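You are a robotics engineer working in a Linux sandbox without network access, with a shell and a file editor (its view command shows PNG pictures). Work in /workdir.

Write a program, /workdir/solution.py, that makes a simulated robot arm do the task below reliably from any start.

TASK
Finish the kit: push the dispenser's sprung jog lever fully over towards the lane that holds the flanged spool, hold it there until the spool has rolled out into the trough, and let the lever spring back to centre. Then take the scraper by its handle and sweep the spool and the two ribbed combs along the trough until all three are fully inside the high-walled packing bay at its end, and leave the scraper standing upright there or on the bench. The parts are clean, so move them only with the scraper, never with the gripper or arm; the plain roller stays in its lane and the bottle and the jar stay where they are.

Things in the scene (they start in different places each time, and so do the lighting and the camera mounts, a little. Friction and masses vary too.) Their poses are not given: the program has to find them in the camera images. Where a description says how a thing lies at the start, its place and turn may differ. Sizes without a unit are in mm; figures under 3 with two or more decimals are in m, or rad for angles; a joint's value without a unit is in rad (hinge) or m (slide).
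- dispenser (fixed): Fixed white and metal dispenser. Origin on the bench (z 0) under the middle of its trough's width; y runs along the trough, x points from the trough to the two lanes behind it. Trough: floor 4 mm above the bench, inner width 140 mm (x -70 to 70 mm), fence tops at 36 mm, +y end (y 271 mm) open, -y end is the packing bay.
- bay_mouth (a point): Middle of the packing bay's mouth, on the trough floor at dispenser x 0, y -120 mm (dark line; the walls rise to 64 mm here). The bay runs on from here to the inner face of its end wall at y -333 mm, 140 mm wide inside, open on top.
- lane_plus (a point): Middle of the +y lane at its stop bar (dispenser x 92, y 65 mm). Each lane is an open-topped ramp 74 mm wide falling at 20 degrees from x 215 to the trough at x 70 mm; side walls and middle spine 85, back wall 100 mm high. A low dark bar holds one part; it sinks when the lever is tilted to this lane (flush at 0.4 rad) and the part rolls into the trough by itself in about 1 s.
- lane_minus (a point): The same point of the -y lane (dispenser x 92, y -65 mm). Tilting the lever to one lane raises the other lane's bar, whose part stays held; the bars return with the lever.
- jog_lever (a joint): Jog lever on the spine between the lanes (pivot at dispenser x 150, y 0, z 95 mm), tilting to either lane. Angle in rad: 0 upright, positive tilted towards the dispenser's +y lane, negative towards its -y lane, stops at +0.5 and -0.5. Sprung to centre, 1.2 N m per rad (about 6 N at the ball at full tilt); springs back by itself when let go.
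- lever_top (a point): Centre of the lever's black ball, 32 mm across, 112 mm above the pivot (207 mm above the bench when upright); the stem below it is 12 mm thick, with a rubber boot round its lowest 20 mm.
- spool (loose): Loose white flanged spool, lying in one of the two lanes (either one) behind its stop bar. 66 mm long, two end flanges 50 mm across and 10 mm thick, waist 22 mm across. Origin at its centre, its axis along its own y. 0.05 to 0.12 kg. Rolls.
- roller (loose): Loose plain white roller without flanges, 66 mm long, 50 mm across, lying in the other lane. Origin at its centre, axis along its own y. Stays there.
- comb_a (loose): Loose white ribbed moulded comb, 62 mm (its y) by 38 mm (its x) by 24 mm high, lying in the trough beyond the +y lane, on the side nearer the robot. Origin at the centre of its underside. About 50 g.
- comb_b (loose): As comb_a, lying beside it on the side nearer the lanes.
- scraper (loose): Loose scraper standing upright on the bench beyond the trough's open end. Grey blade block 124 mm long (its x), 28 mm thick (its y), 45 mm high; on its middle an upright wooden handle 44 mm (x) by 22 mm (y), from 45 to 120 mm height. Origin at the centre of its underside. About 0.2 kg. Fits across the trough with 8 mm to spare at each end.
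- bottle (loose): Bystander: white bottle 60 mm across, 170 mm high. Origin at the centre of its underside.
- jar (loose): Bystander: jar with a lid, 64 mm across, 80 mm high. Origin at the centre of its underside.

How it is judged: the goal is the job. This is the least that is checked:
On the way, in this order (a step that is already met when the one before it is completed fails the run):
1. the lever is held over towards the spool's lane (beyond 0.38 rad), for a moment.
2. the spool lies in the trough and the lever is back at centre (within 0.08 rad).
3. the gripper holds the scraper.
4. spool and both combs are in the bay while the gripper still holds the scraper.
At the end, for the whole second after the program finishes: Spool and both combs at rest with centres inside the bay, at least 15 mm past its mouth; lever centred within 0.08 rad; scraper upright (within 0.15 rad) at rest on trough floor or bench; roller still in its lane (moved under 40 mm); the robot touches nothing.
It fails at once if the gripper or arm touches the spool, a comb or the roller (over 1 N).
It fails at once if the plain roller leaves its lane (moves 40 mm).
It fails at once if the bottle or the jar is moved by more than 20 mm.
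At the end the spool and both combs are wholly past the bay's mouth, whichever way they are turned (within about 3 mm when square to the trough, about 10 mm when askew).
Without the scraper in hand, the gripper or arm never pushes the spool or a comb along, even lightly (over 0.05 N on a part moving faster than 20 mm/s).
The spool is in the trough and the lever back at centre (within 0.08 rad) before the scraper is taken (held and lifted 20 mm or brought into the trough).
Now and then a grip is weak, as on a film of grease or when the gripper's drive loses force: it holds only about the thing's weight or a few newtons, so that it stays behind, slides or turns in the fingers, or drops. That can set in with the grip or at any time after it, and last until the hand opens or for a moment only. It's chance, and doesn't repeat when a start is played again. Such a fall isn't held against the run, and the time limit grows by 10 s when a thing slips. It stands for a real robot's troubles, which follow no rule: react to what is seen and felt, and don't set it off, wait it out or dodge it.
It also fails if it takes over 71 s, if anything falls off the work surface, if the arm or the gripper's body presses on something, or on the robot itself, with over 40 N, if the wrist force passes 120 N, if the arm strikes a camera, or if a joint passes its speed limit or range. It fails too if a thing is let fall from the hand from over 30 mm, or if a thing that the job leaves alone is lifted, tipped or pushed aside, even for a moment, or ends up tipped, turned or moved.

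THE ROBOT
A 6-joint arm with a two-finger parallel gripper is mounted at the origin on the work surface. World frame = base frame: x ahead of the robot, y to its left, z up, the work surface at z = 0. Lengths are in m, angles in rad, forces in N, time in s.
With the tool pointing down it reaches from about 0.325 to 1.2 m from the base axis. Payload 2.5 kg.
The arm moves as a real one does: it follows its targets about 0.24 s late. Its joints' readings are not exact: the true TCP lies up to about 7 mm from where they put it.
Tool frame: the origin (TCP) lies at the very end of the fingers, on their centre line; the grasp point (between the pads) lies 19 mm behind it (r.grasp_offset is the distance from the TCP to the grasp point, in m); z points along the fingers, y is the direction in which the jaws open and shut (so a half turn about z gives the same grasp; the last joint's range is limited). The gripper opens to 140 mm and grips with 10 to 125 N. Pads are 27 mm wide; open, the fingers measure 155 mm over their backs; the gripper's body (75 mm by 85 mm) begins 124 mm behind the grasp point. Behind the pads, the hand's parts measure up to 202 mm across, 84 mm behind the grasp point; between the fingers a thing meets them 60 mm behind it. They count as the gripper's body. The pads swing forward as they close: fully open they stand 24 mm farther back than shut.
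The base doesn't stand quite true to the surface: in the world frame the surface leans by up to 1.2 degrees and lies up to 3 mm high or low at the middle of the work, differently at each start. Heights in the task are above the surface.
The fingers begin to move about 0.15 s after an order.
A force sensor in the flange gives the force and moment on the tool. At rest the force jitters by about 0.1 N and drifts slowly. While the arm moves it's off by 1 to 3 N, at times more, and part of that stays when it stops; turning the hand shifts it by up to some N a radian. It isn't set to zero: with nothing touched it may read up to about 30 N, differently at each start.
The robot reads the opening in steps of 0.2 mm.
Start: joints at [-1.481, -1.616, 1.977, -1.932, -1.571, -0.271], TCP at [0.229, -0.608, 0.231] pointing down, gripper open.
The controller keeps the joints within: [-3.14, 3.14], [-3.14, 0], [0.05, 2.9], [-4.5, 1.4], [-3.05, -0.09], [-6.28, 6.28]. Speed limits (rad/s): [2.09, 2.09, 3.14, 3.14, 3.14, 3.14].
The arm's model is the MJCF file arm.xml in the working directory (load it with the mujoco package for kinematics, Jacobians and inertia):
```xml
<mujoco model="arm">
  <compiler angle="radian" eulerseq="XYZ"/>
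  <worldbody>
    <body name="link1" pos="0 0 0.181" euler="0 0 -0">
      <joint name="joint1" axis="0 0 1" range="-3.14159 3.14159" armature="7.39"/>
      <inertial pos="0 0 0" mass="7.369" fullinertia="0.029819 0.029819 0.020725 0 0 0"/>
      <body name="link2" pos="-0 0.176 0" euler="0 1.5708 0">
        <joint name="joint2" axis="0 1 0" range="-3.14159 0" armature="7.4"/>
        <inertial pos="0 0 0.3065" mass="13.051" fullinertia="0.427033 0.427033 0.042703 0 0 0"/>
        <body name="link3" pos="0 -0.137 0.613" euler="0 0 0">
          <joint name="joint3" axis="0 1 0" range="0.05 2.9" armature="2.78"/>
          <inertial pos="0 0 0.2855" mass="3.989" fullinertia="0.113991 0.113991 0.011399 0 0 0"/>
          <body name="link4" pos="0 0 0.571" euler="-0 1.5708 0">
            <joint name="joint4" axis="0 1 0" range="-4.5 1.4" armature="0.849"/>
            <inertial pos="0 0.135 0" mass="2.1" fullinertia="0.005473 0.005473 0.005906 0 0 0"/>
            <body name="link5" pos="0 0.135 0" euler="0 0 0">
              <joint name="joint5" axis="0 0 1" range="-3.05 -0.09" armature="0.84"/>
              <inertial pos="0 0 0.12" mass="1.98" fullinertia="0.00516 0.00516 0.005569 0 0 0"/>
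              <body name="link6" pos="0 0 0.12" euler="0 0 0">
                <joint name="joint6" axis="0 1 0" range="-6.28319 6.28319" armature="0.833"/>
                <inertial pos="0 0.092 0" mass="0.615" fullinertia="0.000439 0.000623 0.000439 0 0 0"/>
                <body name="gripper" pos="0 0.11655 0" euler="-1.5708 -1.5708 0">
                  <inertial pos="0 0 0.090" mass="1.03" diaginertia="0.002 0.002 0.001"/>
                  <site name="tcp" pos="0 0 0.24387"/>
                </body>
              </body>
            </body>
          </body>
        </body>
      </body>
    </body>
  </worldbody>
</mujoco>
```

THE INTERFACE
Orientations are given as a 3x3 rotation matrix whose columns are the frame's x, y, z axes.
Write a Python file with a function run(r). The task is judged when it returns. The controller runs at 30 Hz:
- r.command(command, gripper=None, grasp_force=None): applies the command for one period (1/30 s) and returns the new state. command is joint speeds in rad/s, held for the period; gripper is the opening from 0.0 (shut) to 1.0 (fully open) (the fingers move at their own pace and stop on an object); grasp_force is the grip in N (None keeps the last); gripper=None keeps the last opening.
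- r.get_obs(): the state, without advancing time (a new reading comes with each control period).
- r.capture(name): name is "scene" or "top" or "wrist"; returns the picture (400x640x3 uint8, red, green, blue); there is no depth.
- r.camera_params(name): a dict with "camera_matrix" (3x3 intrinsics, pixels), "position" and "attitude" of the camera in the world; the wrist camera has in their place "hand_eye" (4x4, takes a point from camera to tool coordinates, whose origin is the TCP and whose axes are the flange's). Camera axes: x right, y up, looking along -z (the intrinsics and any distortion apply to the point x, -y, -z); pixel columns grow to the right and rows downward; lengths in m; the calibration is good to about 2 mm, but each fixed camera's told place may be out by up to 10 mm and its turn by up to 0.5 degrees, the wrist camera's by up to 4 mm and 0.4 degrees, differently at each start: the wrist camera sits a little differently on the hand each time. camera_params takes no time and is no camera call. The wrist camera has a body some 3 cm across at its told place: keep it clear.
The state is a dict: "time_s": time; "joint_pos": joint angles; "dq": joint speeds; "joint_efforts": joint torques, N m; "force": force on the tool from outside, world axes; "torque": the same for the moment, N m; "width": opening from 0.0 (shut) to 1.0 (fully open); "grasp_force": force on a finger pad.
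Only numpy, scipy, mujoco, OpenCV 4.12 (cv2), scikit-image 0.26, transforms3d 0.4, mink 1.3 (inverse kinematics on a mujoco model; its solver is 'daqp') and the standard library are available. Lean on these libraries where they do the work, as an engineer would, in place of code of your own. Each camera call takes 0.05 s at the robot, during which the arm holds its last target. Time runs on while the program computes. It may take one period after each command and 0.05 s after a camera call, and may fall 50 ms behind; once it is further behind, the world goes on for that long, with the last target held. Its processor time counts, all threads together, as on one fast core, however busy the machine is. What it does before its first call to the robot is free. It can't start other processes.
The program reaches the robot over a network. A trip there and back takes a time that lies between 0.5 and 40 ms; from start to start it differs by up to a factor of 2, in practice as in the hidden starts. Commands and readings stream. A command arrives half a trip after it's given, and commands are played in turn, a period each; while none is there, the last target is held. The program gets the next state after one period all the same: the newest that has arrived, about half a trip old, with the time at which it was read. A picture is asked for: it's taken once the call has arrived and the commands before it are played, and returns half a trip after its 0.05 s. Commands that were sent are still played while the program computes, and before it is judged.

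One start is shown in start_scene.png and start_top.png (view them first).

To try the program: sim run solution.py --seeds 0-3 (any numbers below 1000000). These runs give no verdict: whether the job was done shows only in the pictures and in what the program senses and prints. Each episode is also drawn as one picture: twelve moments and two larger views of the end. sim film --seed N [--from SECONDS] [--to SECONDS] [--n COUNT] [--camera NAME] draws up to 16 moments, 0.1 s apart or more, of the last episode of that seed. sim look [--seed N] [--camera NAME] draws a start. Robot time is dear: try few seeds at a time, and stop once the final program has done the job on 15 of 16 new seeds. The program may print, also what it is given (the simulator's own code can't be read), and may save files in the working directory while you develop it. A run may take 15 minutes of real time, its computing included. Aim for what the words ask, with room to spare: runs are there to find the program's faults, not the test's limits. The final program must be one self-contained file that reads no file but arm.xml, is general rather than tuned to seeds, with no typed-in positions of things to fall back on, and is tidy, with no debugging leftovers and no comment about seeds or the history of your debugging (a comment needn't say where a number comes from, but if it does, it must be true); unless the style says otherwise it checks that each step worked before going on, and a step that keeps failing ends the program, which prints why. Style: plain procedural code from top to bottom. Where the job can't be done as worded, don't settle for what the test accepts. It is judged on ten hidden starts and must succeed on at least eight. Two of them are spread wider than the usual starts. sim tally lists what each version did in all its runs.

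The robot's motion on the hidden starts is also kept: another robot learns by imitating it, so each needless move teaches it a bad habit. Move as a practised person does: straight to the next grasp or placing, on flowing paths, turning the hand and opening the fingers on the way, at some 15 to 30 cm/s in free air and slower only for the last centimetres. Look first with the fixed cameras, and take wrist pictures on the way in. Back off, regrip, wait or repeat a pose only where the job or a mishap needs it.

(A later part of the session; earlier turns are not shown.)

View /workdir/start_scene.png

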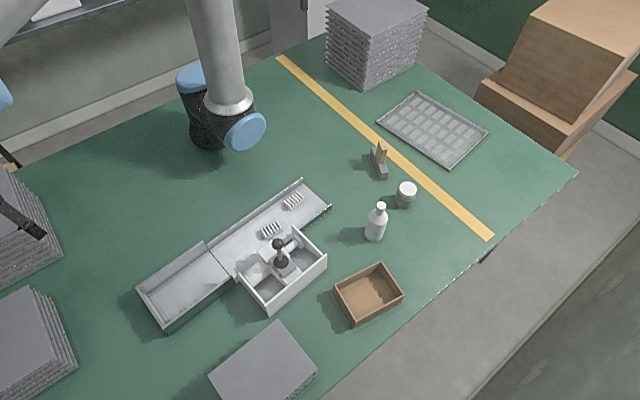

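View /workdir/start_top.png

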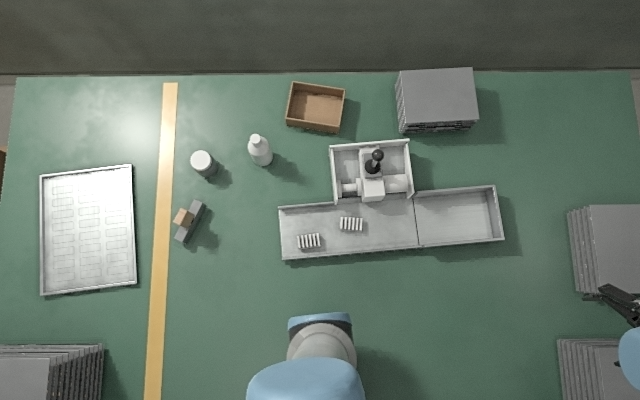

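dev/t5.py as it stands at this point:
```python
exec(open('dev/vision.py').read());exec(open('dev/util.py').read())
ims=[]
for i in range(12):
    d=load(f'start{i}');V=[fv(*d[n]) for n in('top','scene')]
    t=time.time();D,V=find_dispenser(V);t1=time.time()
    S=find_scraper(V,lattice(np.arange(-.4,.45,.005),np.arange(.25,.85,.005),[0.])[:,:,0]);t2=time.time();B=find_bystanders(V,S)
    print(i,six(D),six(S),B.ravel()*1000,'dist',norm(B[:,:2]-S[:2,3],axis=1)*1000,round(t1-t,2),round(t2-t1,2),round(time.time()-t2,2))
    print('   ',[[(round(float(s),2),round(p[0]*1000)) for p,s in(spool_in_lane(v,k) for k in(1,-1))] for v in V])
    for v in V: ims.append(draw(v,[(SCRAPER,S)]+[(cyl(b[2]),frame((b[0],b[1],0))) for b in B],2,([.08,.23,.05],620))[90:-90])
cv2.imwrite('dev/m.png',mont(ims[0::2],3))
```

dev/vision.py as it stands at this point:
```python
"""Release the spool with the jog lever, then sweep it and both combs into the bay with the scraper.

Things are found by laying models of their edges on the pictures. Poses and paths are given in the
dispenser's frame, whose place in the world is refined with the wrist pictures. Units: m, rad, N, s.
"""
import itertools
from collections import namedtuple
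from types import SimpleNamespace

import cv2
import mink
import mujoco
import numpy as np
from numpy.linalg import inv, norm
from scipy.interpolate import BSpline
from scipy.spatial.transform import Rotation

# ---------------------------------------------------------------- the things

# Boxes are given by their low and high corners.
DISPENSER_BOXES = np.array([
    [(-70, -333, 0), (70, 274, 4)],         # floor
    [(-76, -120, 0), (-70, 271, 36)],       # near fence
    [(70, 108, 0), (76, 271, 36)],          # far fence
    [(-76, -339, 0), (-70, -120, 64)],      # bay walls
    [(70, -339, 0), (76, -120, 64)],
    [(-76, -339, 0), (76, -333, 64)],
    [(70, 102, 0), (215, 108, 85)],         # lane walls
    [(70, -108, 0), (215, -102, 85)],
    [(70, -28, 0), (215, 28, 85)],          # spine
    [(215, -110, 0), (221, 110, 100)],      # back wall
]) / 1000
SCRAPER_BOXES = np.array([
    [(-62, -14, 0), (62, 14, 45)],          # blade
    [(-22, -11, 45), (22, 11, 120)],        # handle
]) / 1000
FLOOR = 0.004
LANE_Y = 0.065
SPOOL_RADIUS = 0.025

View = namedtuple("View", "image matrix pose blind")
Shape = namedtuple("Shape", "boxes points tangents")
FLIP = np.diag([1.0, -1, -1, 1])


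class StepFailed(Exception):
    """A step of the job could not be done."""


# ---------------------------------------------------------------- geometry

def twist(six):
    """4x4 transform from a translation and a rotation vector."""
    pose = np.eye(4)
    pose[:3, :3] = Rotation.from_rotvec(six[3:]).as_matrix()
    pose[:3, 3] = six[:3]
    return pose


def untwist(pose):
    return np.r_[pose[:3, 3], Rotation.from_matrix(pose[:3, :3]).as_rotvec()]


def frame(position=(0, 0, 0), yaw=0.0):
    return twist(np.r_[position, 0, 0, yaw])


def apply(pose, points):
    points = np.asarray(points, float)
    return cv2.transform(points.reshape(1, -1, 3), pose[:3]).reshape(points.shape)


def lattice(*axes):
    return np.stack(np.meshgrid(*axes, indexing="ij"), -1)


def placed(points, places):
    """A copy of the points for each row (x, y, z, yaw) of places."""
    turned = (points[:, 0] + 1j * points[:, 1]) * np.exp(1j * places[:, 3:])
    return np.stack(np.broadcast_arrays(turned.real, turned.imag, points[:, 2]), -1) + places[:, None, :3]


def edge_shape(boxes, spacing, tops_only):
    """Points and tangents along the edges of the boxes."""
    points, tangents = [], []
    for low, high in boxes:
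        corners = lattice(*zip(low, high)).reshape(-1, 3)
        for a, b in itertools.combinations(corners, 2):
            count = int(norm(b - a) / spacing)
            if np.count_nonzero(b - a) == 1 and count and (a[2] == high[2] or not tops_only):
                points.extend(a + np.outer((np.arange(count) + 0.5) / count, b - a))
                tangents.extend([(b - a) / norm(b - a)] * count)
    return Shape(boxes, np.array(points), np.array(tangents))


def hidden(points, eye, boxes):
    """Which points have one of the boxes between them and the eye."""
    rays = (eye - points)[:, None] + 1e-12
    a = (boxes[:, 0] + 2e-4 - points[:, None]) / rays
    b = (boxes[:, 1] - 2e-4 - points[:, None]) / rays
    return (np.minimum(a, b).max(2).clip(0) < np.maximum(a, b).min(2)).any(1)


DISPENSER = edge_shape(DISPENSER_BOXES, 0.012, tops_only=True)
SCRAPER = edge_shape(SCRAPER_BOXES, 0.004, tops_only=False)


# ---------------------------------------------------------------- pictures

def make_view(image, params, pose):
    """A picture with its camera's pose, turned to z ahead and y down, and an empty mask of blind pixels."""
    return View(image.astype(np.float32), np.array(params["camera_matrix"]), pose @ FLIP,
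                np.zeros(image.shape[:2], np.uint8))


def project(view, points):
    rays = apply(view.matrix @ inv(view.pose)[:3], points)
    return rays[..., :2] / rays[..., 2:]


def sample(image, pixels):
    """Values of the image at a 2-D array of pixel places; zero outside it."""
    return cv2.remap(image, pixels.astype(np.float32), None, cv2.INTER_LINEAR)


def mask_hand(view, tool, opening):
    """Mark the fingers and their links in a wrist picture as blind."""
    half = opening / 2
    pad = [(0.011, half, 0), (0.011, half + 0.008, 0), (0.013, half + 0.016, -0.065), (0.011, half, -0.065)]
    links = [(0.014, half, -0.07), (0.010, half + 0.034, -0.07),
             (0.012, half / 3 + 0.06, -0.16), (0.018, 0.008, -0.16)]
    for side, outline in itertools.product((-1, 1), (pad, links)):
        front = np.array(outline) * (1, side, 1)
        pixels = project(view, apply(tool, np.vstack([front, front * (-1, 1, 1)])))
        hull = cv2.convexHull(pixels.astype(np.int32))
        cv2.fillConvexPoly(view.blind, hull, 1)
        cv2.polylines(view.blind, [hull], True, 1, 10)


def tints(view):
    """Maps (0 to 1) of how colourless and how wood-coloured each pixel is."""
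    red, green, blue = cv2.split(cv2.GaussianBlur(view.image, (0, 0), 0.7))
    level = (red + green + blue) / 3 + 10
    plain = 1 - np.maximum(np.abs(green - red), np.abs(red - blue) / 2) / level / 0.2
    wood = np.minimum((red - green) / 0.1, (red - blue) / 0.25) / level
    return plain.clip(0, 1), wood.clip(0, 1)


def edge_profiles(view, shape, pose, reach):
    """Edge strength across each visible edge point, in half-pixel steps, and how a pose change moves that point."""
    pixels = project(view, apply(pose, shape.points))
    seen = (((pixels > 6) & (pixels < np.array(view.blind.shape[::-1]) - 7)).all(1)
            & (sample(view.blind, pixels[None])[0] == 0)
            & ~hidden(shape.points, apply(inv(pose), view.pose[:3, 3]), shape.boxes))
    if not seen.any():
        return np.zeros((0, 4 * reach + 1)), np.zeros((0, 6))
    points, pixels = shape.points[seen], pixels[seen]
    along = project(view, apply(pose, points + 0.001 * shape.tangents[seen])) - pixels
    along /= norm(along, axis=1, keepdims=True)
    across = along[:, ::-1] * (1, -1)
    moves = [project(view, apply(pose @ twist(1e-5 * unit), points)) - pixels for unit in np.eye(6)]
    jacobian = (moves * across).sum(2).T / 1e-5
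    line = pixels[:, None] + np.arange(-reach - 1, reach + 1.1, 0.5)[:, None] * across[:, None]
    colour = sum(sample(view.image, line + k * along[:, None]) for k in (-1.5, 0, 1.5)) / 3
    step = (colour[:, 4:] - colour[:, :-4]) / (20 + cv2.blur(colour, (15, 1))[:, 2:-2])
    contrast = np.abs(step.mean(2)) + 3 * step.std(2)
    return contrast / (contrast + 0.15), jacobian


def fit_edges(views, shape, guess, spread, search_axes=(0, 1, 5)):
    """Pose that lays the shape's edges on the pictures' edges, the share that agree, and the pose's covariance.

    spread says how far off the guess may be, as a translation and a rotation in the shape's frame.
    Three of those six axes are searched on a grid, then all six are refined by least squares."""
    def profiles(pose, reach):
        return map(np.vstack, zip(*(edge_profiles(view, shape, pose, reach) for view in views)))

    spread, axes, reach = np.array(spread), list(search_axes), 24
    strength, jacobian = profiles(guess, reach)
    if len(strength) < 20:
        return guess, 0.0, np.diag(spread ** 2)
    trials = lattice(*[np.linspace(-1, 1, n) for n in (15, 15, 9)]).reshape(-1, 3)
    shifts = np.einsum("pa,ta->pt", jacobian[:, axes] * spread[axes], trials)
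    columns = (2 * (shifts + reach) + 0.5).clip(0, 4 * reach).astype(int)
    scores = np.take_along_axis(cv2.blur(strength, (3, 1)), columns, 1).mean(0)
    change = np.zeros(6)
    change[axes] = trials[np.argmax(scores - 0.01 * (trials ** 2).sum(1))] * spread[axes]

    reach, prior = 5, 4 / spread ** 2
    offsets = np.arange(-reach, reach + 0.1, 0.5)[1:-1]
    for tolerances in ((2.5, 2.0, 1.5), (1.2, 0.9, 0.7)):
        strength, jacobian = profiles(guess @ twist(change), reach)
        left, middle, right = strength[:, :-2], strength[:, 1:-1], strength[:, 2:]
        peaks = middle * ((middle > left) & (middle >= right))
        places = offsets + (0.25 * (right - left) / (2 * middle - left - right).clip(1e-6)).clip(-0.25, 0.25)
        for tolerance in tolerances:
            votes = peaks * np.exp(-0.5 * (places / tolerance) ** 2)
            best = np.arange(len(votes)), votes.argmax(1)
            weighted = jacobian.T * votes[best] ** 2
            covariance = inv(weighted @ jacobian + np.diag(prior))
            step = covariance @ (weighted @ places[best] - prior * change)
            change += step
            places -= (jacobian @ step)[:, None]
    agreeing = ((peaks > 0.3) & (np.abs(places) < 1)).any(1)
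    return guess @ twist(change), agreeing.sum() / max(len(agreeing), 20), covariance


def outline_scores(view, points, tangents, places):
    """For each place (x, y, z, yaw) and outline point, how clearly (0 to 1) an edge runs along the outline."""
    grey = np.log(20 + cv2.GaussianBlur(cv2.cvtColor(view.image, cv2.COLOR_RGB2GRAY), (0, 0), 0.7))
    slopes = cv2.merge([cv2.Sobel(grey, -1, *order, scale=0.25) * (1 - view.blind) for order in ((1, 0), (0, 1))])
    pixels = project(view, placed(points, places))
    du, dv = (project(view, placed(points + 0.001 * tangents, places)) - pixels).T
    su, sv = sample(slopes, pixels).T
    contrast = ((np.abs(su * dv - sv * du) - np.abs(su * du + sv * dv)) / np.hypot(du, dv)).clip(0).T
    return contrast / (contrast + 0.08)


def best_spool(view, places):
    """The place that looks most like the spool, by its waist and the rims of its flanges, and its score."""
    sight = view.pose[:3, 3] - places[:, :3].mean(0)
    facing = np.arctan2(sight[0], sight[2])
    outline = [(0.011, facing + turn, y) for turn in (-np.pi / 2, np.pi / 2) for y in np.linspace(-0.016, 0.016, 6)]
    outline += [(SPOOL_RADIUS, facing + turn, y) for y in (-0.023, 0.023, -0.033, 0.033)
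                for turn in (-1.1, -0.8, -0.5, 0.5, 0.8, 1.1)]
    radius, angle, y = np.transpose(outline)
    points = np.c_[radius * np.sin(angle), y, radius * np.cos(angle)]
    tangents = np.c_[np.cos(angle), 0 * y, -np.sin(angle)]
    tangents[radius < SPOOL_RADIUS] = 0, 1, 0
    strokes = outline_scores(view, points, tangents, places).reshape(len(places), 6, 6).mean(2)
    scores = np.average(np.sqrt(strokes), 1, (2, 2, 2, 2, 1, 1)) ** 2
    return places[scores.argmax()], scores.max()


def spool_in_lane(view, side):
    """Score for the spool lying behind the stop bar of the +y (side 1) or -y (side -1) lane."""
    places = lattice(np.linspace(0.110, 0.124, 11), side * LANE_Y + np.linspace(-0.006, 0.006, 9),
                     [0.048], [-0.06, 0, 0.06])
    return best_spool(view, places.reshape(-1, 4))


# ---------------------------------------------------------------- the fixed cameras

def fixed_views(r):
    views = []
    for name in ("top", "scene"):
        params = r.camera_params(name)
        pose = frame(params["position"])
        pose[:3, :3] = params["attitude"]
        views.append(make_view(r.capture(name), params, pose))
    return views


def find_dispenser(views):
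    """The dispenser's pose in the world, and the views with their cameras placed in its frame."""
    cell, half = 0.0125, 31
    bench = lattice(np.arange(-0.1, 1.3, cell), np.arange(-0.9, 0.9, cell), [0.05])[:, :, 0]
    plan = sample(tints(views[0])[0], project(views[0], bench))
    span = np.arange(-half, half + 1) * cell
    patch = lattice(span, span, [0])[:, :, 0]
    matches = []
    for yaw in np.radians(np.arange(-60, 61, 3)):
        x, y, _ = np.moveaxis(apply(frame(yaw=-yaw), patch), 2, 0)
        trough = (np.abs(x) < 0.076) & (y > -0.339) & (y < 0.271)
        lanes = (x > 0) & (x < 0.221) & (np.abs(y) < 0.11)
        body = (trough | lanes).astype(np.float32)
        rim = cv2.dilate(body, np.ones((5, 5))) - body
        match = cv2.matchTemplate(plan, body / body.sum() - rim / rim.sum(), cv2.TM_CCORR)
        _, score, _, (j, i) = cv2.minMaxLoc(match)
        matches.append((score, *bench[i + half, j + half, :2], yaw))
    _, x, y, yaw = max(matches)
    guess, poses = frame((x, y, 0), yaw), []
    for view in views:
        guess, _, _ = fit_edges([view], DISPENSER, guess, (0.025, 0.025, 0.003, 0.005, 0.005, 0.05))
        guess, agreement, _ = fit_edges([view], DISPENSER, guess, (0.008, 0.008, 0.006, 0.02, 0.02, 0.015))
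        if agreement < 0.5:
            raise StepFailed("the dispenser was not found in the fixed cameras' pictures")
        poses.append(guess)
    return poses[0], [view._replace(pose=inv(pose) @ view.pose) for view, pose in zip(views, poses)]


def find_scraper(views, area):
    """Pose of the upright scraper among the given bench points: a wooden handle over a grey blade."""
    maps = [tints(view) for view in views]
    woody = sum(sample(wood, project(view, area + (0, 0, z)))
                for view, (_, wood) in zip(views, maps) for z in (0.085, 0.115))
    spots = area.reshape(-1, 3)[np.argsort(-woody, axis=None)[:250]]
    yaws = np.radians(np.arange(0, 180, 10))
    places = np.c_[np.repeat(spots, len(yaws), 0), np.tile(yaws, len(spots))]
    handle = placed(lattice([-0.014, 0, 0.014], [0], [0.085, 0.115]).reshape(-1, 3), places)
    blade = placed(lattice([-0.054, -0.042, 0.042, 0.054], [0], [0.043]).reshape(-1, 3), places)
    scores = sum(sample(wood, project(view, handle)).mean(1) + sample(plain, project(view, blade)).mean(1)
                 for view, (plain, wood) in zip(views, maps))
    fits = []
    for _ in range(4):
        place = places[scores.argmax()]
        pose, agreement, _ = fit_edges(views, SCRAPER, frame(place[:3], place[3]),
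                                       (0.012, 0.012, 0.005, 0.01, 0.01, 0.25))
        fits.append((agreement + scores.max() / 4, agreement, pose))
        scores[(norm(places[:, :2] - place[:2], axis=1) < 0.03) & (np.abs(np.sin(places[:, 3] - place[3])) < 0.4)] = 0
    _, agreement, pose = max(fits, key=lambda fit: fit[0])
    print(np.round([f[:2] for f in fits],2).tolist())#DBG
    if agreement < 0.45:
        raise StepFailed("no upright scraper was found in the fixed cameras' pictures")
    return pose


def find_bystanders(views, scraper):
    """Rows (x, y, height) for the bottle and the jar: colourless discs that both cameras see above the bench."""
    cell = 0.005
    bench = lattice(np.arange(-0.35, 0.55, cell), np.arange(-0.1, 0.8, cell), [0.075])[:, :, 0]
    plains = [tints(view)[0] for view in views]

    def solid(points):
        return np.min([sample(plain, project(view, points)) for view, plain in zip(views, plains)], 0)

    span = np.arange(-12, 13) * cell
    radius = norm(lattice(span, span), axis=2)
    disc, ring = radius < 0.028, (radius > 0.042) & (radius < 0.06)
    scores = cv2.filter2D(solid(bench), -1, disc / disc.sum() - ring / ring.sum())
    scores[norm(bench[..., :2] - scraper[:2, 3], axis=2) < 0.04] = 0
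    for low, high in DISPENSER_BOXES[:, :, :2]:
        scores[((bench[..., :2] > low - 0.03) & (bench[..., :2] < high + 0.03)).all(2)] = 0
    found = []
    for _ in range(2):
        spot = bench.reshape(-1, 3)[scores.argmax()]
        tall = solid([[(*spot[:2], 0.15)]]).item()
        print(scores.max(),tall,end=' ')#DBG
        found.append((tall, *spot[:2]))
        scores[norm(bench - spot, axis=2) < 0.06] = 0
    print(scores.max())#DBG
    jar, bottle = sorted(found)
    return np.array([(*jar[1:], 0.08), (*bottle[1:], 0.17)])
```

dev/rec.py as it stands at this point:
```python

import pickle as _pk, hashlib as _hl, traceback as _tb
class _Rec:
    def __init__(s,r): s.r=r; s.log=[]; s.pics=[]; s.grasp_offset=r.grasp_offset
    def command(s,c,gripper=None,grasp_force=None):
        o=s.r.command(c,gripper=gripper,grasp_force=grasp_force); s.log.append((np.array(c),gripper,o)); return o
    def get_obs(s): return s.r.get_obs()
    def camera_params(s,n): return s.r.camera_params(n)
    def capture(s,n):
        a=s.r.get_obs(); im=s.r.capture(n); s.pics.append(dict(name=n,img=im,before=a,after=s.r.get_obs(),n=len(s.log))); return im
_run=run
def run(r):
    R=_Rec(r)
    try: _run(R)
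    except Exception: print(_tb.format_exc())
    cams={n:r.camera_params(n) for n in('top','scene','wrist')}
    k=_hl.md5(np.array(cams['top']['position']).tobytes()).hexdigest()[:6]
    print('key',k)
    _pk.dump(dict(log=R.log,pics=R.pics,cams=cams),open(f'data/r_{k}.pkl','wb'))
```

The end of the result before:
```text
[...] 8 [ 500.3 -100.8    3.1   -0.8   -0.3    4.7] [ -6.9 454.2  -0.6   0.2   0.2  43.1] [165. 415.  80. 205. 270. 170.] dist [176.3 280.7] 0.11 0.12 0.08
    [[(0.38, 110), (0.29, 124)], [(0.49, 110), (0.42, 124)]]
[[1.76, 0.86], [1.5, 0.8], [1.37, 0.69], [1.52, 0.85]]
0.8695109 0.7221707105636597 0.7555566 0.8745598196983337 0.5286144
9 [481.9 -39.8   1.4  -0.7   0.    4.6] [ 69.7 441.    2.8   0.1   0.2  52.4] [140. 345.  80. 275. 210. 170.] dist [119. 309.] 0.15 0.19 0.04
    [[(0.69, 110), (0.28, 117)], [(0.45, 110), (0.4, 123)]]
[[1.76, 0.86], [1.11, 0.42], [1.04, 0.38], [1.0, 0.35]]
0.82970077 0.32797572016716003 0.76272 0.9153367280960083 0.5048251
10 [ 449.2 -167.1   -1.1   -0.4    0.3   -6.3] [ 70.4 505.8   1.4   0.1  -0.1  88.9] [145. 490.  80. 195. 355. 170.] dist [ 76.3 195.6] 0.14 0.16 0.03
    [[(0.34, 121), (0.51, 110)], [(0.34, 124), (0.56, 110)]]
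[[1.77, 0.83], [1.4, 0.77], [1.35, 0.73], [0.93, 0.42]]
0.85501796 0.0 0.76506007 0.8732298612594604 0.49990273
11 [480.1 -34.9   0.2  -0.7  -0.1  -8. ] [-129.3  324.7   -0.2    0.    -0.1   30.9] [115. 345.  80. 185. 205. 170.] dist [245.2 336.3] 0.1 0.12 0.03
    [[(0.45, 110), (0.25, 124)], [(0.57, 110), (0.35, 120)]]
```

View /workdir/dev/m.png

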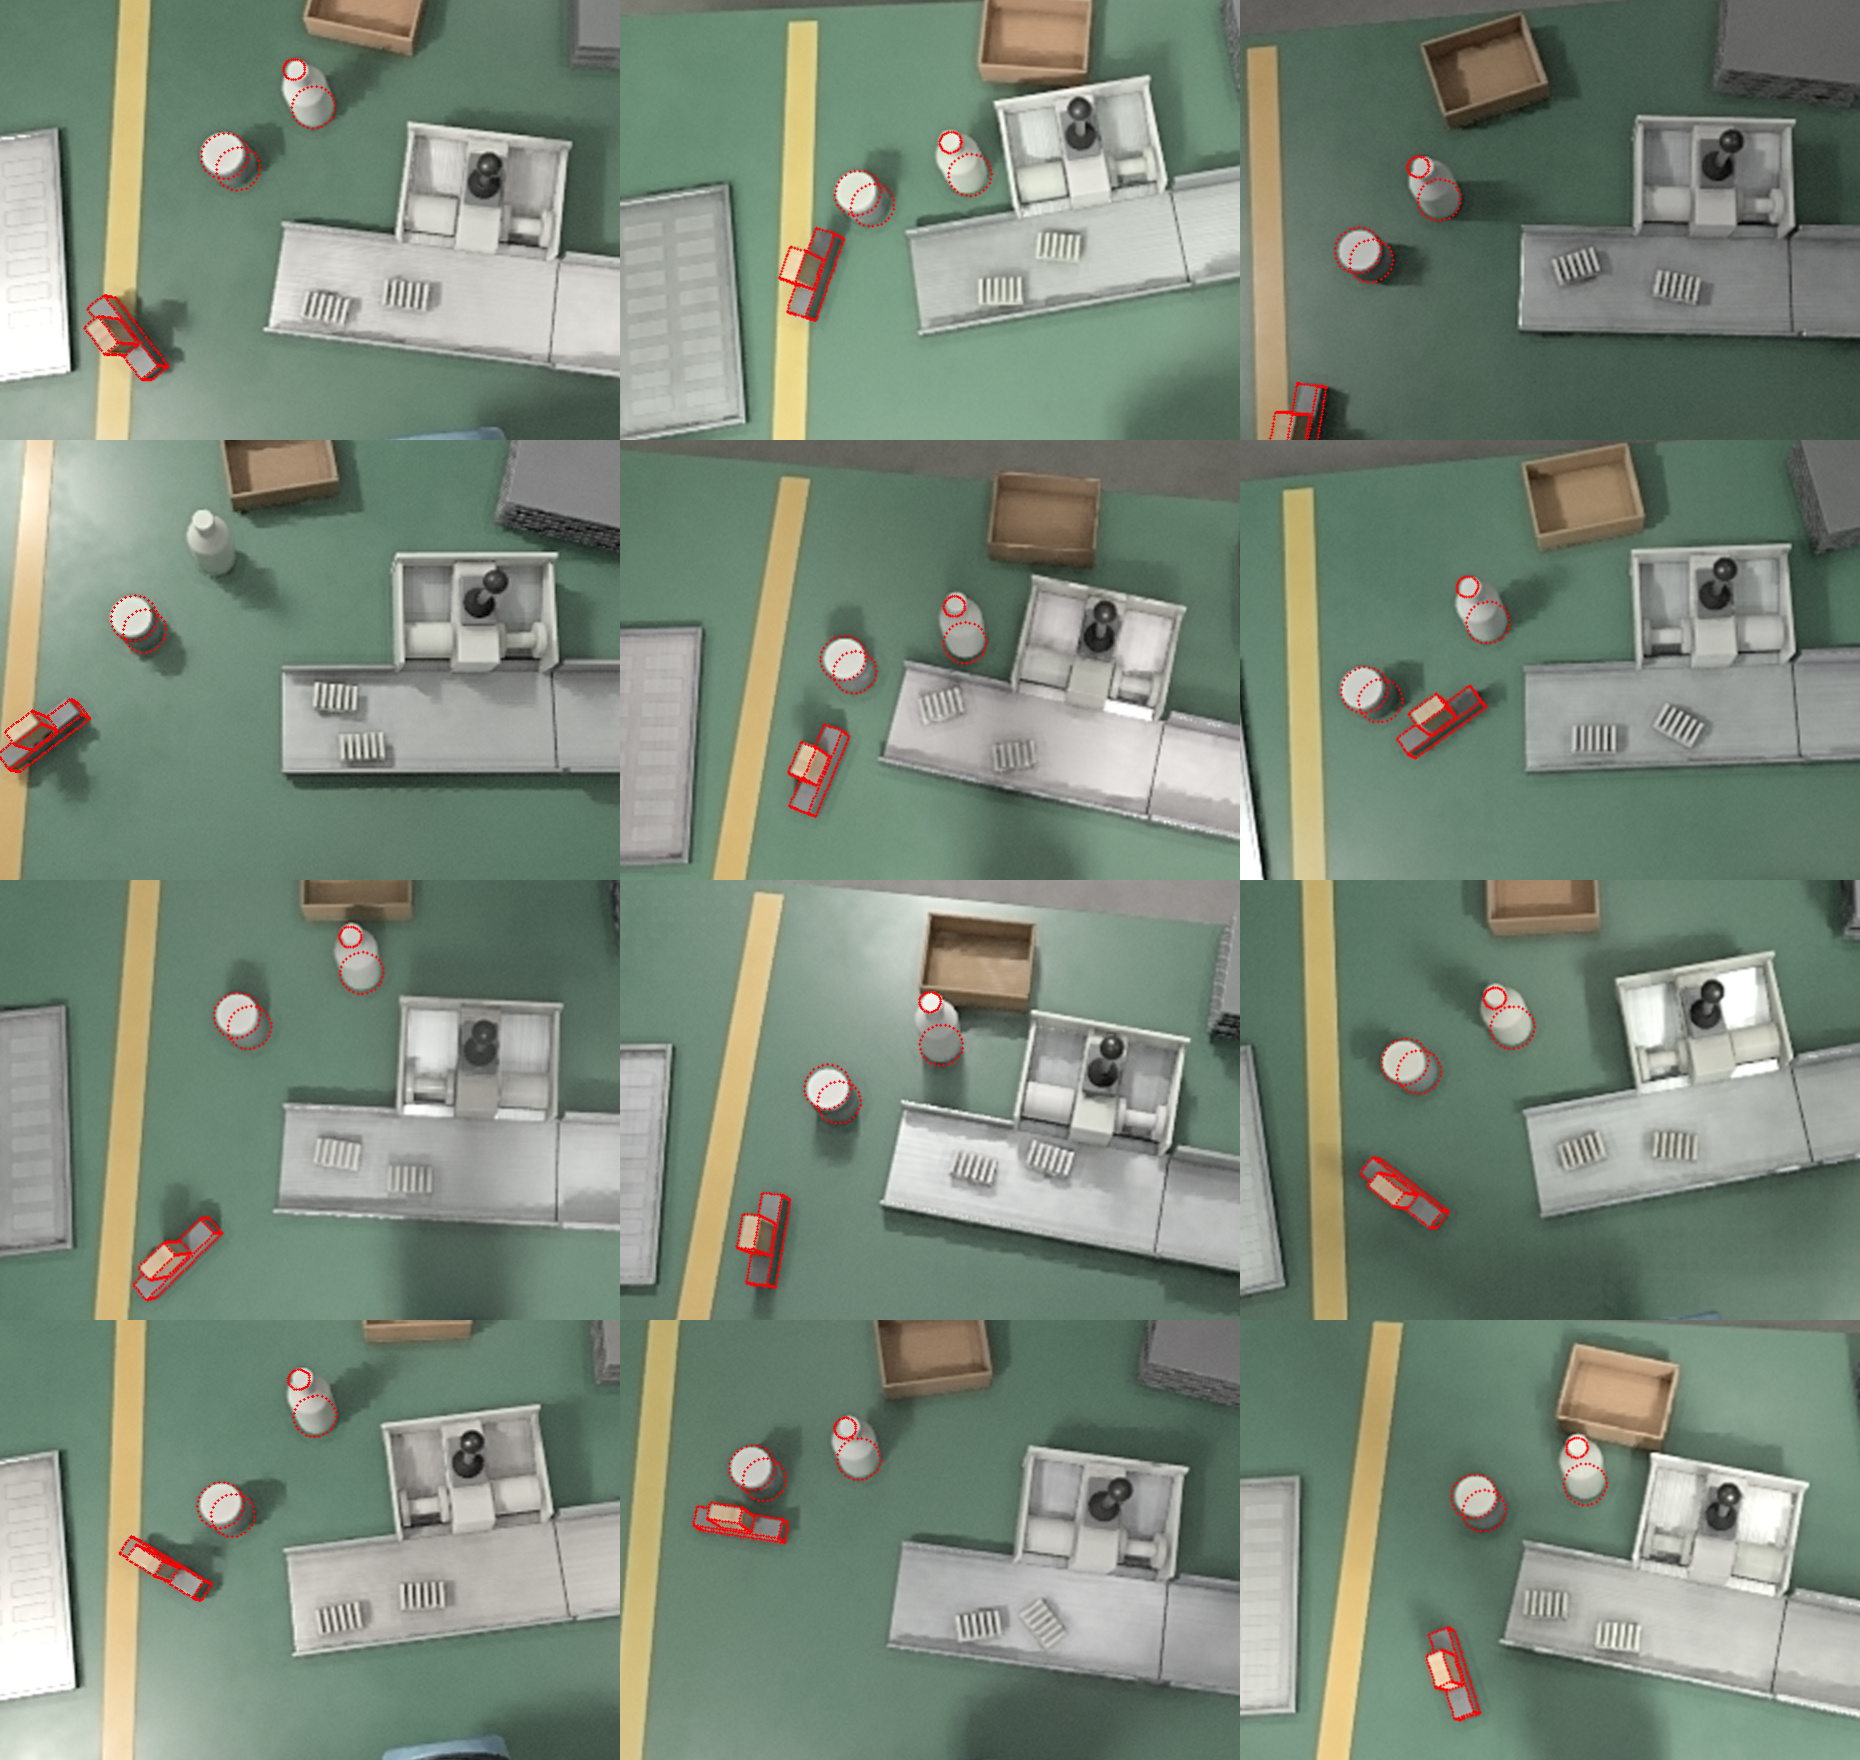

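```bash
cd /workdir; export OMP_NUM_THREADS=1 OPENBLAS_NUM_THREADS=1
python - <<'E'
s=open('dev/vision.py').read()
a=s.index("    found = []\n    for _ in range(2):")
s=s[:a]+'''    found = []
    while len(found) < 2 or scores.max() > 0.62:
        spot = bench.reshape(-1, 3)[scores.argmax()]
        tall = solid([[(*spot[:2], 0.15)]]).item() > 0.6
        found.append((*spot[:2], BOTTLE_HEIGHT if tall else JAR_HEIGHT))
        scores[norm(bench - spot, axis=2) < 0.06] = 0
    return np.array(found)
'''
s=s.replace("disc / disc.sum() - ring / ring.sum())","disc / disc.sum() - ring / ring.sum(), borderType=cv2.BORDER_REPLICATE)")
s=s.replace("    print(np.round([f[:2] for f in fits],2).tolist())#DBG\n","")
s=s.replace("SPOOL_RADIUS = 0.025\n","""SPOOL_RADIUS = 0.025
OPEN_END_Y, MOUTH_Y = 0.274, -0.120
LEVER_PIVOT = np.array([0.150, 0, 0.095])
LEVER_LENGTH, BALL_RADIUS = 0.112, 0.016
BLADE_HALF = SCRAPER_BOXES[0, 1, :2]
HANDLE_THICKNESS, HANDLE_TOP = 0.022, 0.120
BYSTANDER_RADIUS, JAR_HEIGHT, BOTTLE_HEIGHT = 0.032, 0.080, 0.170

# ---------------------------------------------------------------- the way the job is done

PERIOD = 1 / 30
FULL_OPENING, FINGER_THICKNESS = 0.140, 0.0075
FAST, SWEEP_SPEED, ACCELERATION = 0.28, 0.14, 0.7
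TURN_LENGTH = 0.17          # a radian of turning counts as this much path
FACING = -np.pi             # hand yaw with the jaws along the trough and the camera facing the lanes
READY_OPENING = 0.052
GRIP_FORCE = 70
GRIP_HEIGHT = 0.064         # fingertips above the scraper's underside
CARRY_HEIGHT = 0.026        # scraper's underside above the bench
SWEEP_HEIGHT = FLOOR + 0.004
ENTRY_Y = OPEN_END_Y + 0.045
FINISH_Y = MOUTH_Y - 0.002  # the blade's front is then 16 mm inside the bay
""")
open('dev/vision.py','w').write(s)
E
cat > dev/t6.py <<'E'
exec(open('dev/vision.py').read());exec(open('dev/util.py').read())
d=load('probe0');D=frame((.43,-.018,.007),-.141)
for i in(2,4,5,6,7,12,13):
    p=d['pics'][i];T=inv(D)@fk(p['before']['joint_pos']);v=make_view(p['img'],d['cams']['wrist'],T@d['cams']['wrist']['hand_eye']);mask_hand(v,T,p['before']['width']*.14)
    F,a,_=fit_edges([v],DISPENSER,np.eye(4),(.01,.01,.01,.02,.02,.01));v=v._replace(pose=inv(F)@v.pose)
    pl,s=best_spool(v,lattice(np.arange(.1,.12,.001),np.arange(-.07,-.06,.001),np.arange(.04,.056,.002),[0]).reshape(-1,4));print(six(F),round(a,2),pl*1000,s)
E
python dev/t6.py
cat > dev/task.py <<'E'


# ---------------------------------------------------------------- the arm
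# A hand pose is (x, y, z, yaw) of the fingertips, pointing down. A waypoint or path row adds a speed.

def start_arm(r, dispenser):
    """Everything that is known about the arm and about where the dispenser stands."""
    model = mujoco.MjModel.from_xml_path("arm.xml")
    state = r.get_obs()
    speed_limit = mink.VelocityLimit(model, {f"joint{n}": 1.6 if n < 3 else 2.5 for n in range(1, 7)})
    doubt = [0.008, 0.008, 0.006, 0.01, 0.01, 0.008] + [0.002] * 3 + [0.004] * 3
    arm = SimpleNamespace(
        r=r, state=state, opening=FULL_OPENING,
        target=mink.Configuration(model, state["joint_pos"]), reading=mink.Configuration(model),
        task=mink.FrameTask("tcp", "site", position_cost=1.0, orientation_cost=0.3),
        limits=[mink.ConfigurationLimit(model), speed_limit],
        dispenser=dispenser, hand_eye=np.array(r.camera_params("wrist")["hand_eye"]),
        covariance=np.diag(doubt) ** 2,
        work_frame=frame(dispenser[:3, 3], untwist(dispenser)[5]), velocity=np.zeros(4))
    arm.pose = hand_pose(arm)
    return arm


def tool_in_world(arm, joints):
    arm.reading.update(joints)
    return arm.reading.get_transform_frame_to_world("tcp", "site").as_matrix()


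def hand_pose(arm):
    """Where the hand is now; arm.pose is where it has been told to be."""
    tool = inv(arm.work_frame) @ tool_in_world(arm, arm.state["joint_pos"])
    return np.r_[tool[:3, 3], nearest(np.arctan2(tool[1, 0], tool[0, 0]), FACING, 2 * np.pi)]


def nearest(angle, to, period):
    return angle + period * round((to - angle) / period)


def force(arm):
    return arm.state["force"] @ arm.work_frame[:3, :3]


def jaw_gap(arm):
    return arm.state["width"] * FULL_OPENING


def step(arm, pose):
    """Send the hand to the pose in one period. A new estimate of the dispenser is eased in."""
    arm.work_frame = arm.work_frame @ twist(0.15 * untwist(inv(arm.work_frame) @ arm.dispenser))
    arm.task.set_target(mink.SE3.from_matrix(arm.work_frame @ frame(pose[:3], pose[3]) @ FLIP))
    speeds = mink.solve_ik(arm.target, [arm.task], PERIOD, "daqp", damping=1e-6, limits=arm.limits)
    arm.target.integrate_inplace(speeds, PERIOD)
    arm.pose, arm.velocity = pose, (pose - arm.pose) / PERIOD
    arm.state = arm.r.command(speeds, gripper=arm.opening / FULL_OPENING, grasp_force=GRIP_FORCE)


def wait(arm, seconds, until=lambda: False):
    for _ in range(round(seconds / PERIOD)):
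        if until():
            break
        step(arm, arm.pose)


def arrive(arm, tolerance=0.002):
    wait(arm, 0.8, lambda: distances([hand_pose(arm), arm.pose])[-1] < tolerance)


def distances(poses):
    """Path length up to each pose."""
    moves = np.diff(poses, axis=0)
    return np.r_[0, np.cumsum(np.maximum(norm(moves[:, :3], axis=1), TURN_LENGTH * np.abs(moves[:, 3])) + 1e-9)]


def plan(arm, *waypoints):
    """A smooth path that continues the present motion, rounds the waypoints and ends on the last one."""
    control = [(*arm.pose, waypoints[0][4]), *waypoints]
    speed = norm(arm.velocity[:3])
    if speed > 0.02:
        lead = min(0.12, 0.4 * norm(waypoints[0][:3] - arm.pose[:3]) / speed)
        control.insert(1, (*(arm.pose + lead * arm.velocity), waypoints[0][4]))
    degree = min(2, len(control) - 1)
    knots = np.r_[[0] * degree, np.linspace(0, 1, len(control) - degree + 1), [1] * degree]
    return BSpline(knots, np.array(control), degree)(np.linspace(0, 1, 25 * len(control)))


def follow(arm, path, leave=0.0, until=lambda: False):
    """Move along the path, slowing for bends and for its end, and return the part that is left.

    Returns early, without slowing, when only the length `leave` is left or when `until` says so."""
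    length = distances(path)
    heading = np.gradient(path[:, :3], length, axis=0)
    bend = norm(np.gradient(heading, length, axis=0), axis=1).clip(1e-3, 1e3)
    squared = np.r_[np.minimum(path[:, 4] ** 2, ACCELERATION / bend)[:-1], 0]
    braking = 2 * ACCELERATION * length
    squared = np.minimum.accumulate((squared + braking)[::-1])[::-1] - braking
    done, speed = 0.0, distances([np.zeros(4), arm.velocity])[-1]
    while done < length[-1] - leave and not until():
        allowed = np.sqrt(max(np.interp(done + speed * PERIOD / 2, length, squared), 1e-4))
        speed = min(speed + ACCELERATION * PERIOD, allowed)
        done += speed * PERIOD
        step(arm, np.array([np.interp(done, length, column) for column in path.T[:4]]))
    rest = path[length > done]
    return np.vstack([(*arm.pose, rest[0, 4]), rest]) if len(rest) else rest


def halt(arm):
    """Stop where the hand is, since its target runs ahead of it."""
    for pose in np.linspace(arm.pose, hand_pose(arm), 4)[1:]:
        step(arm, pose)
    step(arm, arm.pose)


def look(arm):
    """Take a wrist picture and use the dispenser in it to refine its pose and the camera's mount (Kalman update)."""
    before = arm.r.get_obs()
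    image = arm.r.capture("wrist")
    arm.state = after = arm.r.get_obs()
    share = min(0.05 / max(after["time_s"] - before["time_s"], 1e-3), 1)
    tool = tool_in_world(arm, after["joint_pos"] + share * (before["joint_pos"] - after["joint_pos"]))
    camera = inv(arm.dispenser) @ tool @ arm.hand_eye
    view = make_view(image, arm.r.camera_params("wrist"), camera)
    mask_hand(view, inv(arm.dispenser) @ tool, jaw_gap(arm))

    turn = camera[:3, :3]
    mount_effect = np.block([[turn, np.cross(camera[:3, 3], turn.T).T], [np.zeros((3, 3)), turn]])
    effect = np.c_[np.eye(6), -mount_effect]
    expected = effect @ arm.covariance @ effect.T + np.diag([0.001] * 3 + [0.002] * 3) ** 2
    seen, agreement, noise = fit_edges([view], DISPENSER, np.eye(4), 2.5 * np.sqrt(np.diag(expected)))
    print(f"t={after['time_s']:.2f} look {agreement:.2f}", (untwist(seen)*1000).round(1), 'hand', (hand_pose(arm)*1000).round())#DBG
    if agreement > 0.45:
        gain = arm.covariance @ effect.T @ inv(expected + 2 * noise)
        change = gain @ untwist(seen)
        arm.dispenser = arm.dispenser @ twist(change[:6])
        arm.hand_eye = arm.hand_eye @ twist(change[6:])
        arm.covariance -= gain @ effect @ arm.covariance
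    return view._replace(pose=inv(arm.dispenser) @ tool @ arm.hand_eye @ FLIP)


# ---------------------------------------------------------------- the lever

def ball_centre(angle):
    return LEVER_PIVOT + LEVER_LENGTH * np.array([0, np.sin(angle), np.cos(angle)])


def lever_angle(view):
    """The lever angle at which the ball's outline is seen."""
    sight = view.pose[:3, 3] - ball_centre(0)
    towards_camera, _ = Rotation.align_vectors([sight], [(0, 0, 1)])
    around = np.linspace(0, 2 * np.pi, 32, endpoint=False)
    ring = towards_camera.apply(np.c_[np.cos(around), np.sin(around), 0 * around])
    trials = lattice(np.arange(-0.56, 0.57, 0.01), np.linspace(-0.002, 0.002, 5)).reshape(-1, 2)
    places = np.array([(*(ball_centre(angle) + (shift, 0, 0)), 0) for angle, shift in trials])
    scores = outline_scores(view, BALL_RADIUS * ring, np.roll(ring, 8, 0), places).mean(1)
    print('  lever', trials[scores.argmax()].round(3), scores.max().round(2), scores[abs(trials[:,0]-trials[scores.argmax(),0])>.08].max().round(2))#DBG
    return trials[scores.argmax(), 0]


def lever_waypoint(side, tilt, speed):
    """The shut fingers' back against the ball when the lever is tilted to that side."""
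    x, y, z = ball_centre(side * tilt)
    return x, y - side * (BALL_RADIUS + FINGER_THICKNESS), z - 0.015, FACING, speed


def lever_path(arm, side):
    """To the far side of the ball, round it if it is in the way, and on along its arc past the stop."""
    x, _, z = ball_centre(0)
    round_ball = [(x - 0.075, -side * 0.03, z + 0.025, FACING, FAST)] if side * arm.pose[1] > 0 else []
    run_up = (x, -side * (0.065 if round_ball else min(0.09, abs(arm.pose[1]))), z - 0.012, FACING, FAST)
    arc = [lever_waypoint(side, *point) for point in ((-0.08, 0.1), (0.2, 0.1), (0.42, 0.05), (0.47, 0.02), (0.6, 0.02))]
    return plan(arm, *round_ball, run_up, *arc)


def spool_in_trough(view, side):
    places = lattice(np.arange(-0.046, 0.068, 0.002), side * LANE_Y + np.arange(-0.014, 0.015, 0.002),
                     [FLOOR + SPOOL_RADIUS], [-0.12, 0, 0.12])
    return best_spool(view, places.reshape(-1, 4))


def release_spool(arm, views):
    """Hold the lever over to the spool's lane until the spool is seen in the trough. Returns the side."""
    def lead_of_plus_lane(view):
        print('  lanes', [(round(p[0]*1000), round(float(s),2)) for p,s in (spool_in_lane(view, 1), spool_in_lane(view, -1))])#DBG
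        return spool_in_lane(view, 1)[1] - spool_in_lane(view, -1)[1]

    lead = sum(map(lead_of_plus_lane, views))
    side = 1 if lead > 0 else -1
    path = follow(arm, lever_path(arm, side), until=lambda: arm.pose[1] > -0.1)
    if side * (lead + 2 * lead_of_plus_lane(look(arm))) < 0:
        side = -side
        path = lever_path(arm, side)
    for _ in range(3):
        path = follow(arm, path, leave=0.07)
        free = force(arm)
        if len(follow(arm, path, until=lambda: side * (free - force(arm))[1] > 11)):
            halt(arm)
        for _ in range(5):
            view = look(arm)
            angle = lever_angle(view)
            print('  spool', spool_in_trough(view, side), spool_in_lane(view, side))#DBG
            if side * angle > 0.42 and spool_in_trough(view, side)[1] > spool_in_lane(view, side)[1]:
                return side
            wait(arm, 0.25)
        follow(arm, plan(arm, lever_waypoint(side, 0.2, 0.1), lever_waypoint(side, -0.3, 0.1)))
        path = lever_path(arm, side)
    raise StepFailed("the lever did not let the spool roll into the trough")


def way_from_lever(side):
    """Waypoints that let the lever return against the fingers and then clear the ball."""
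    x, _, z = ball_centre(0)
    back = [lever_waypoint(side, 0.25, 0.14), lever_waypoint(side, -0.05, 0.14)]
    if side > 0:
        return back + [(x - 0.03, -0.055, z + 0.02, FACING, FAST), (x - 0.09, 0.0, z + 0.04, FACING, FAST)]
    return back + [(x - 0.02, 0.08, z + 0.03, FACING, FAST)]


# ---------------------------------------------------------------- the scraper

def clearance(poses, half_size, points):
    """Least distance in plan from any of the points to a rectangle carried through the poses."""
    local = ((points[:, 0] - poses[:, :1]) + 1j * (points[:, 1] - poses[:, 1:2])) * np.exp(-1j * poses[:, 3:4])
    outside = np.abs(np.stack([local.real, local.imag], -1)) - half_size
    return norm(outside.clip(0), axis=-1).min(initial=1.0)


def grasp_pose(scraper, bystanders, near_yaw):
    """Hand pose with the jaws across the handle; higher up if the fingers would come close to the jar."""
    x, y, z = apply(scraper, (0, 0, GRIP_HEIGHT))
    pose = np.array([x, y, z, nearest(np.arctan2(scraper[1, 0], scraper[0, 0]), near_yaw, np.pi)])
    if clearance(pose[None], (0.014, READY_OPENING / 2 + FINGER_THICKNESS), bystanders) < BYSTANDER_RADIUS + 0.01:
        pose[2] += JAR_HEIGHT + 0.008 - GRIP_HEIGHT
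    return pose


def way_down_to(pose):
    x, y, z, yaw = pose
    return [(x, y, HANDLE_TOP + 0.04, yaw, 0.2), (x, y, HANDLE_TOP - 0.01, yaw, 0.18), (x, y, z, yaw, 0.08)]


def approach_scraper(arm, side, scraper, bystanders):
    """From the lever to the handle, checking the lever and measuring the scraper on the way."""
    grasp = grasp_pose(scraper, bystanders, FACING)
    above = (*grasp[:2], 0.25, grasp[3], FAST)
    path = plan(arm, *way_from_lever(side), above, *way_down_to(grasp))
    path = follow(arm, path, until=lambda: hand_pose(arm)[1] > 0.07)
    if abs(lever_angle(look(arm))) > 0.08:
        raise StepFailed("the lever did not spring back")
    arm.opening = READY_OPENING
    follow(arm, path, leave=0.135)
    scraper, agreement, _ = fit_edges([look(arm)], SCRAPER, scraper, (0.012, 0.012, 0.005, 0.008, 0.008, 0.08))
    print('  scraper', (untwist(scraper)*1000).round(1), agreement, grasp)#DBG
    follow(arm, plan(arm, *way_down_to(grasp_pose(scraper, bystanders, grasp[3]))))
    return scraper


def holding(arm):
    return abs(jaw_gap(arm) - HANDLE_THICKNESS) < 0.004 and arm.state["grasp_force"] > 0.4 * GRIP_FORCE


def grip(arm):
    arrive(arm, 0.008)
    arm.opening = 0.0
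    wait(arm, 1.2, lambda: holding(arm))
    return holding(arm)


def slip_in_hand(arm, height):
    """How far the scraper is from its proper place in the fingers, as a translation and a rotation."""
    view = look(arm)
    proper = view.pose @ FLIP @ inv(arm.hand_eye) @ FLIP @ frame((0, 0, -height))
    seen, agreement, _ = fit_edges([view], SCRAPER, proper, (0.008, 0.006, 0.02, 0.02, 0.05, 0.02), (0, 1, 2))
    print('  inhand', (untwist(inv(proper) @ seen)*1000).round(1), agreement)#DBG
    return untwist(inv(proper) @ seen)


def sweep_path(arm, height, bystanders):
    """The shortest clear way to the trough's open end and on along the trough into the bay."""
    low = height + SWEEP_HEIGHT
    sweep = [(0, MOUTH_Y + 0.04, low, FACING, SWEEP_SPEED), (0, FINISH_Y, low, FACING, 0.04)]
    x, y, z, yaw = arm.pose
    walls = DISPENSER.points[DISPENSER.points[:, 2] > FLOOR]
    high = height + CARRY_HEIGHT
    return plan(arm, (x, y, high + 0.004, yaw, FAST), (0, ENTRY_Y + 0.02, high, FACING, FAST), (0, ENTRY_Y - 0.02, low, FACING, SWEEP_SPEED),
                (0, OPEN_END_Y, low, FACING, SWEEP_SPEED), *sweep)


def set_down(arm):
    free = force(arm)
    x, y, z, yaw = arm.pose
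    follow(arm, plan(arm, (x, y, z - 0.009, yaw, 0.012)), until=lambda: (force(arm) - free)[2] > 3)
    print('  down', (hand_pose(arm)[2]-z)*1000, force(arm)-free)#DBG
    halt(arm)
    arm.opening = READY_OPENING
    wait(arm, 1.0, lambda: jaw_gap(arm) > READY_OPENING - 0.015)


def run(r):
    cv2.setNumThreads(1)
    try:
        dispenser, views = find_dispenser(fixed_views(r))
        beyond_open_end = lattice(np.arange(-0.45, 0.45, 0.005), np.arange(0.2, 0.85, 0.005), [0.0])[:, :, 0]
        scraper = find_scraper(views, beyond_open_end)
        bystanders = find_bystanders(views, scraper)
        arm = start_arm(r, dispenser)
        r.arm = arm#DBG
        side = release_spool(arm, views)
        scraper = approach_scraper(arm, side, scraper, bystanders)
        height = arm.pose[2] - scraper[2, 3]
        print(grip(arm))
        path = sweep_path(arm, height, bystanders)
        for leave in (0.42, 0.3, 0.15, 0):
            path = follow(arm, path, leave)
            slip_in_hand(arm, height)
        set_down(arm)
        x, y, _, yaw = arm.pose
        follow(arm, plan(arm, (x, y, HANDLE_TOP + 0.06, yaw, FAST)))
        arrive(arm, 0.01)
        look(arm)
    except StepFailed as failure:
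        print(f"Stopped: {failure}.")
E
sed -i 's/s.log.append((np.array(c),gripper,o))/s.log.append((np.array(c),gripper,o,(s.arm.pose.copy(),s.arm.work_frame.copy()) if hasattr(s,"arm") else None))/; s/n=len(s.log)))/n=len(s.log),est=(s.arm.dispenser.copy(),s.arm.hand_eye.copy()) if hasattr(s,"arm") else None))/' dev/rec.py
sed -i 's/^_run=run/_run=run; np.set_printoptions(precision=3,suppress=True,linewidth=170)/' dev/rec.py
```

```text
[-0.3 -2.   2.3  0.4 -0.3  0.1] 0.86 [110. -67.  52.   0.] 0.5798804172600294
[-0.7 -2.5  1.6  0.5 -0.2  0.1] 0.78 [108. -65.  40.   0.] 0.6738588631568039
[ 0.  -2.7  1.7  0.2 -0.2  0.2] 0.74 [108. -65.  40.   0.] 0.6140121829612635
[ 0.1 -0.1 -0.9  0.4 -0.   0.2] 0.8 [113. -66.  54.   0.] 0.40444223398049794
[ 0.4 -1.6  0.2  0.4 -0.3  0.3] 0.79 [107. -66.  40.   0.] 0.4826630438974891
[0.1 0.2 1.5 0.4 0.2 0.2] 0.87 [108. -66.  42.   0.] 0.6592218645438493
[-0.3 -1.6  3.1  0.7  0.2  0. ] 0.75 [107. -68.  48.   0.] 0.5261366370979813
```

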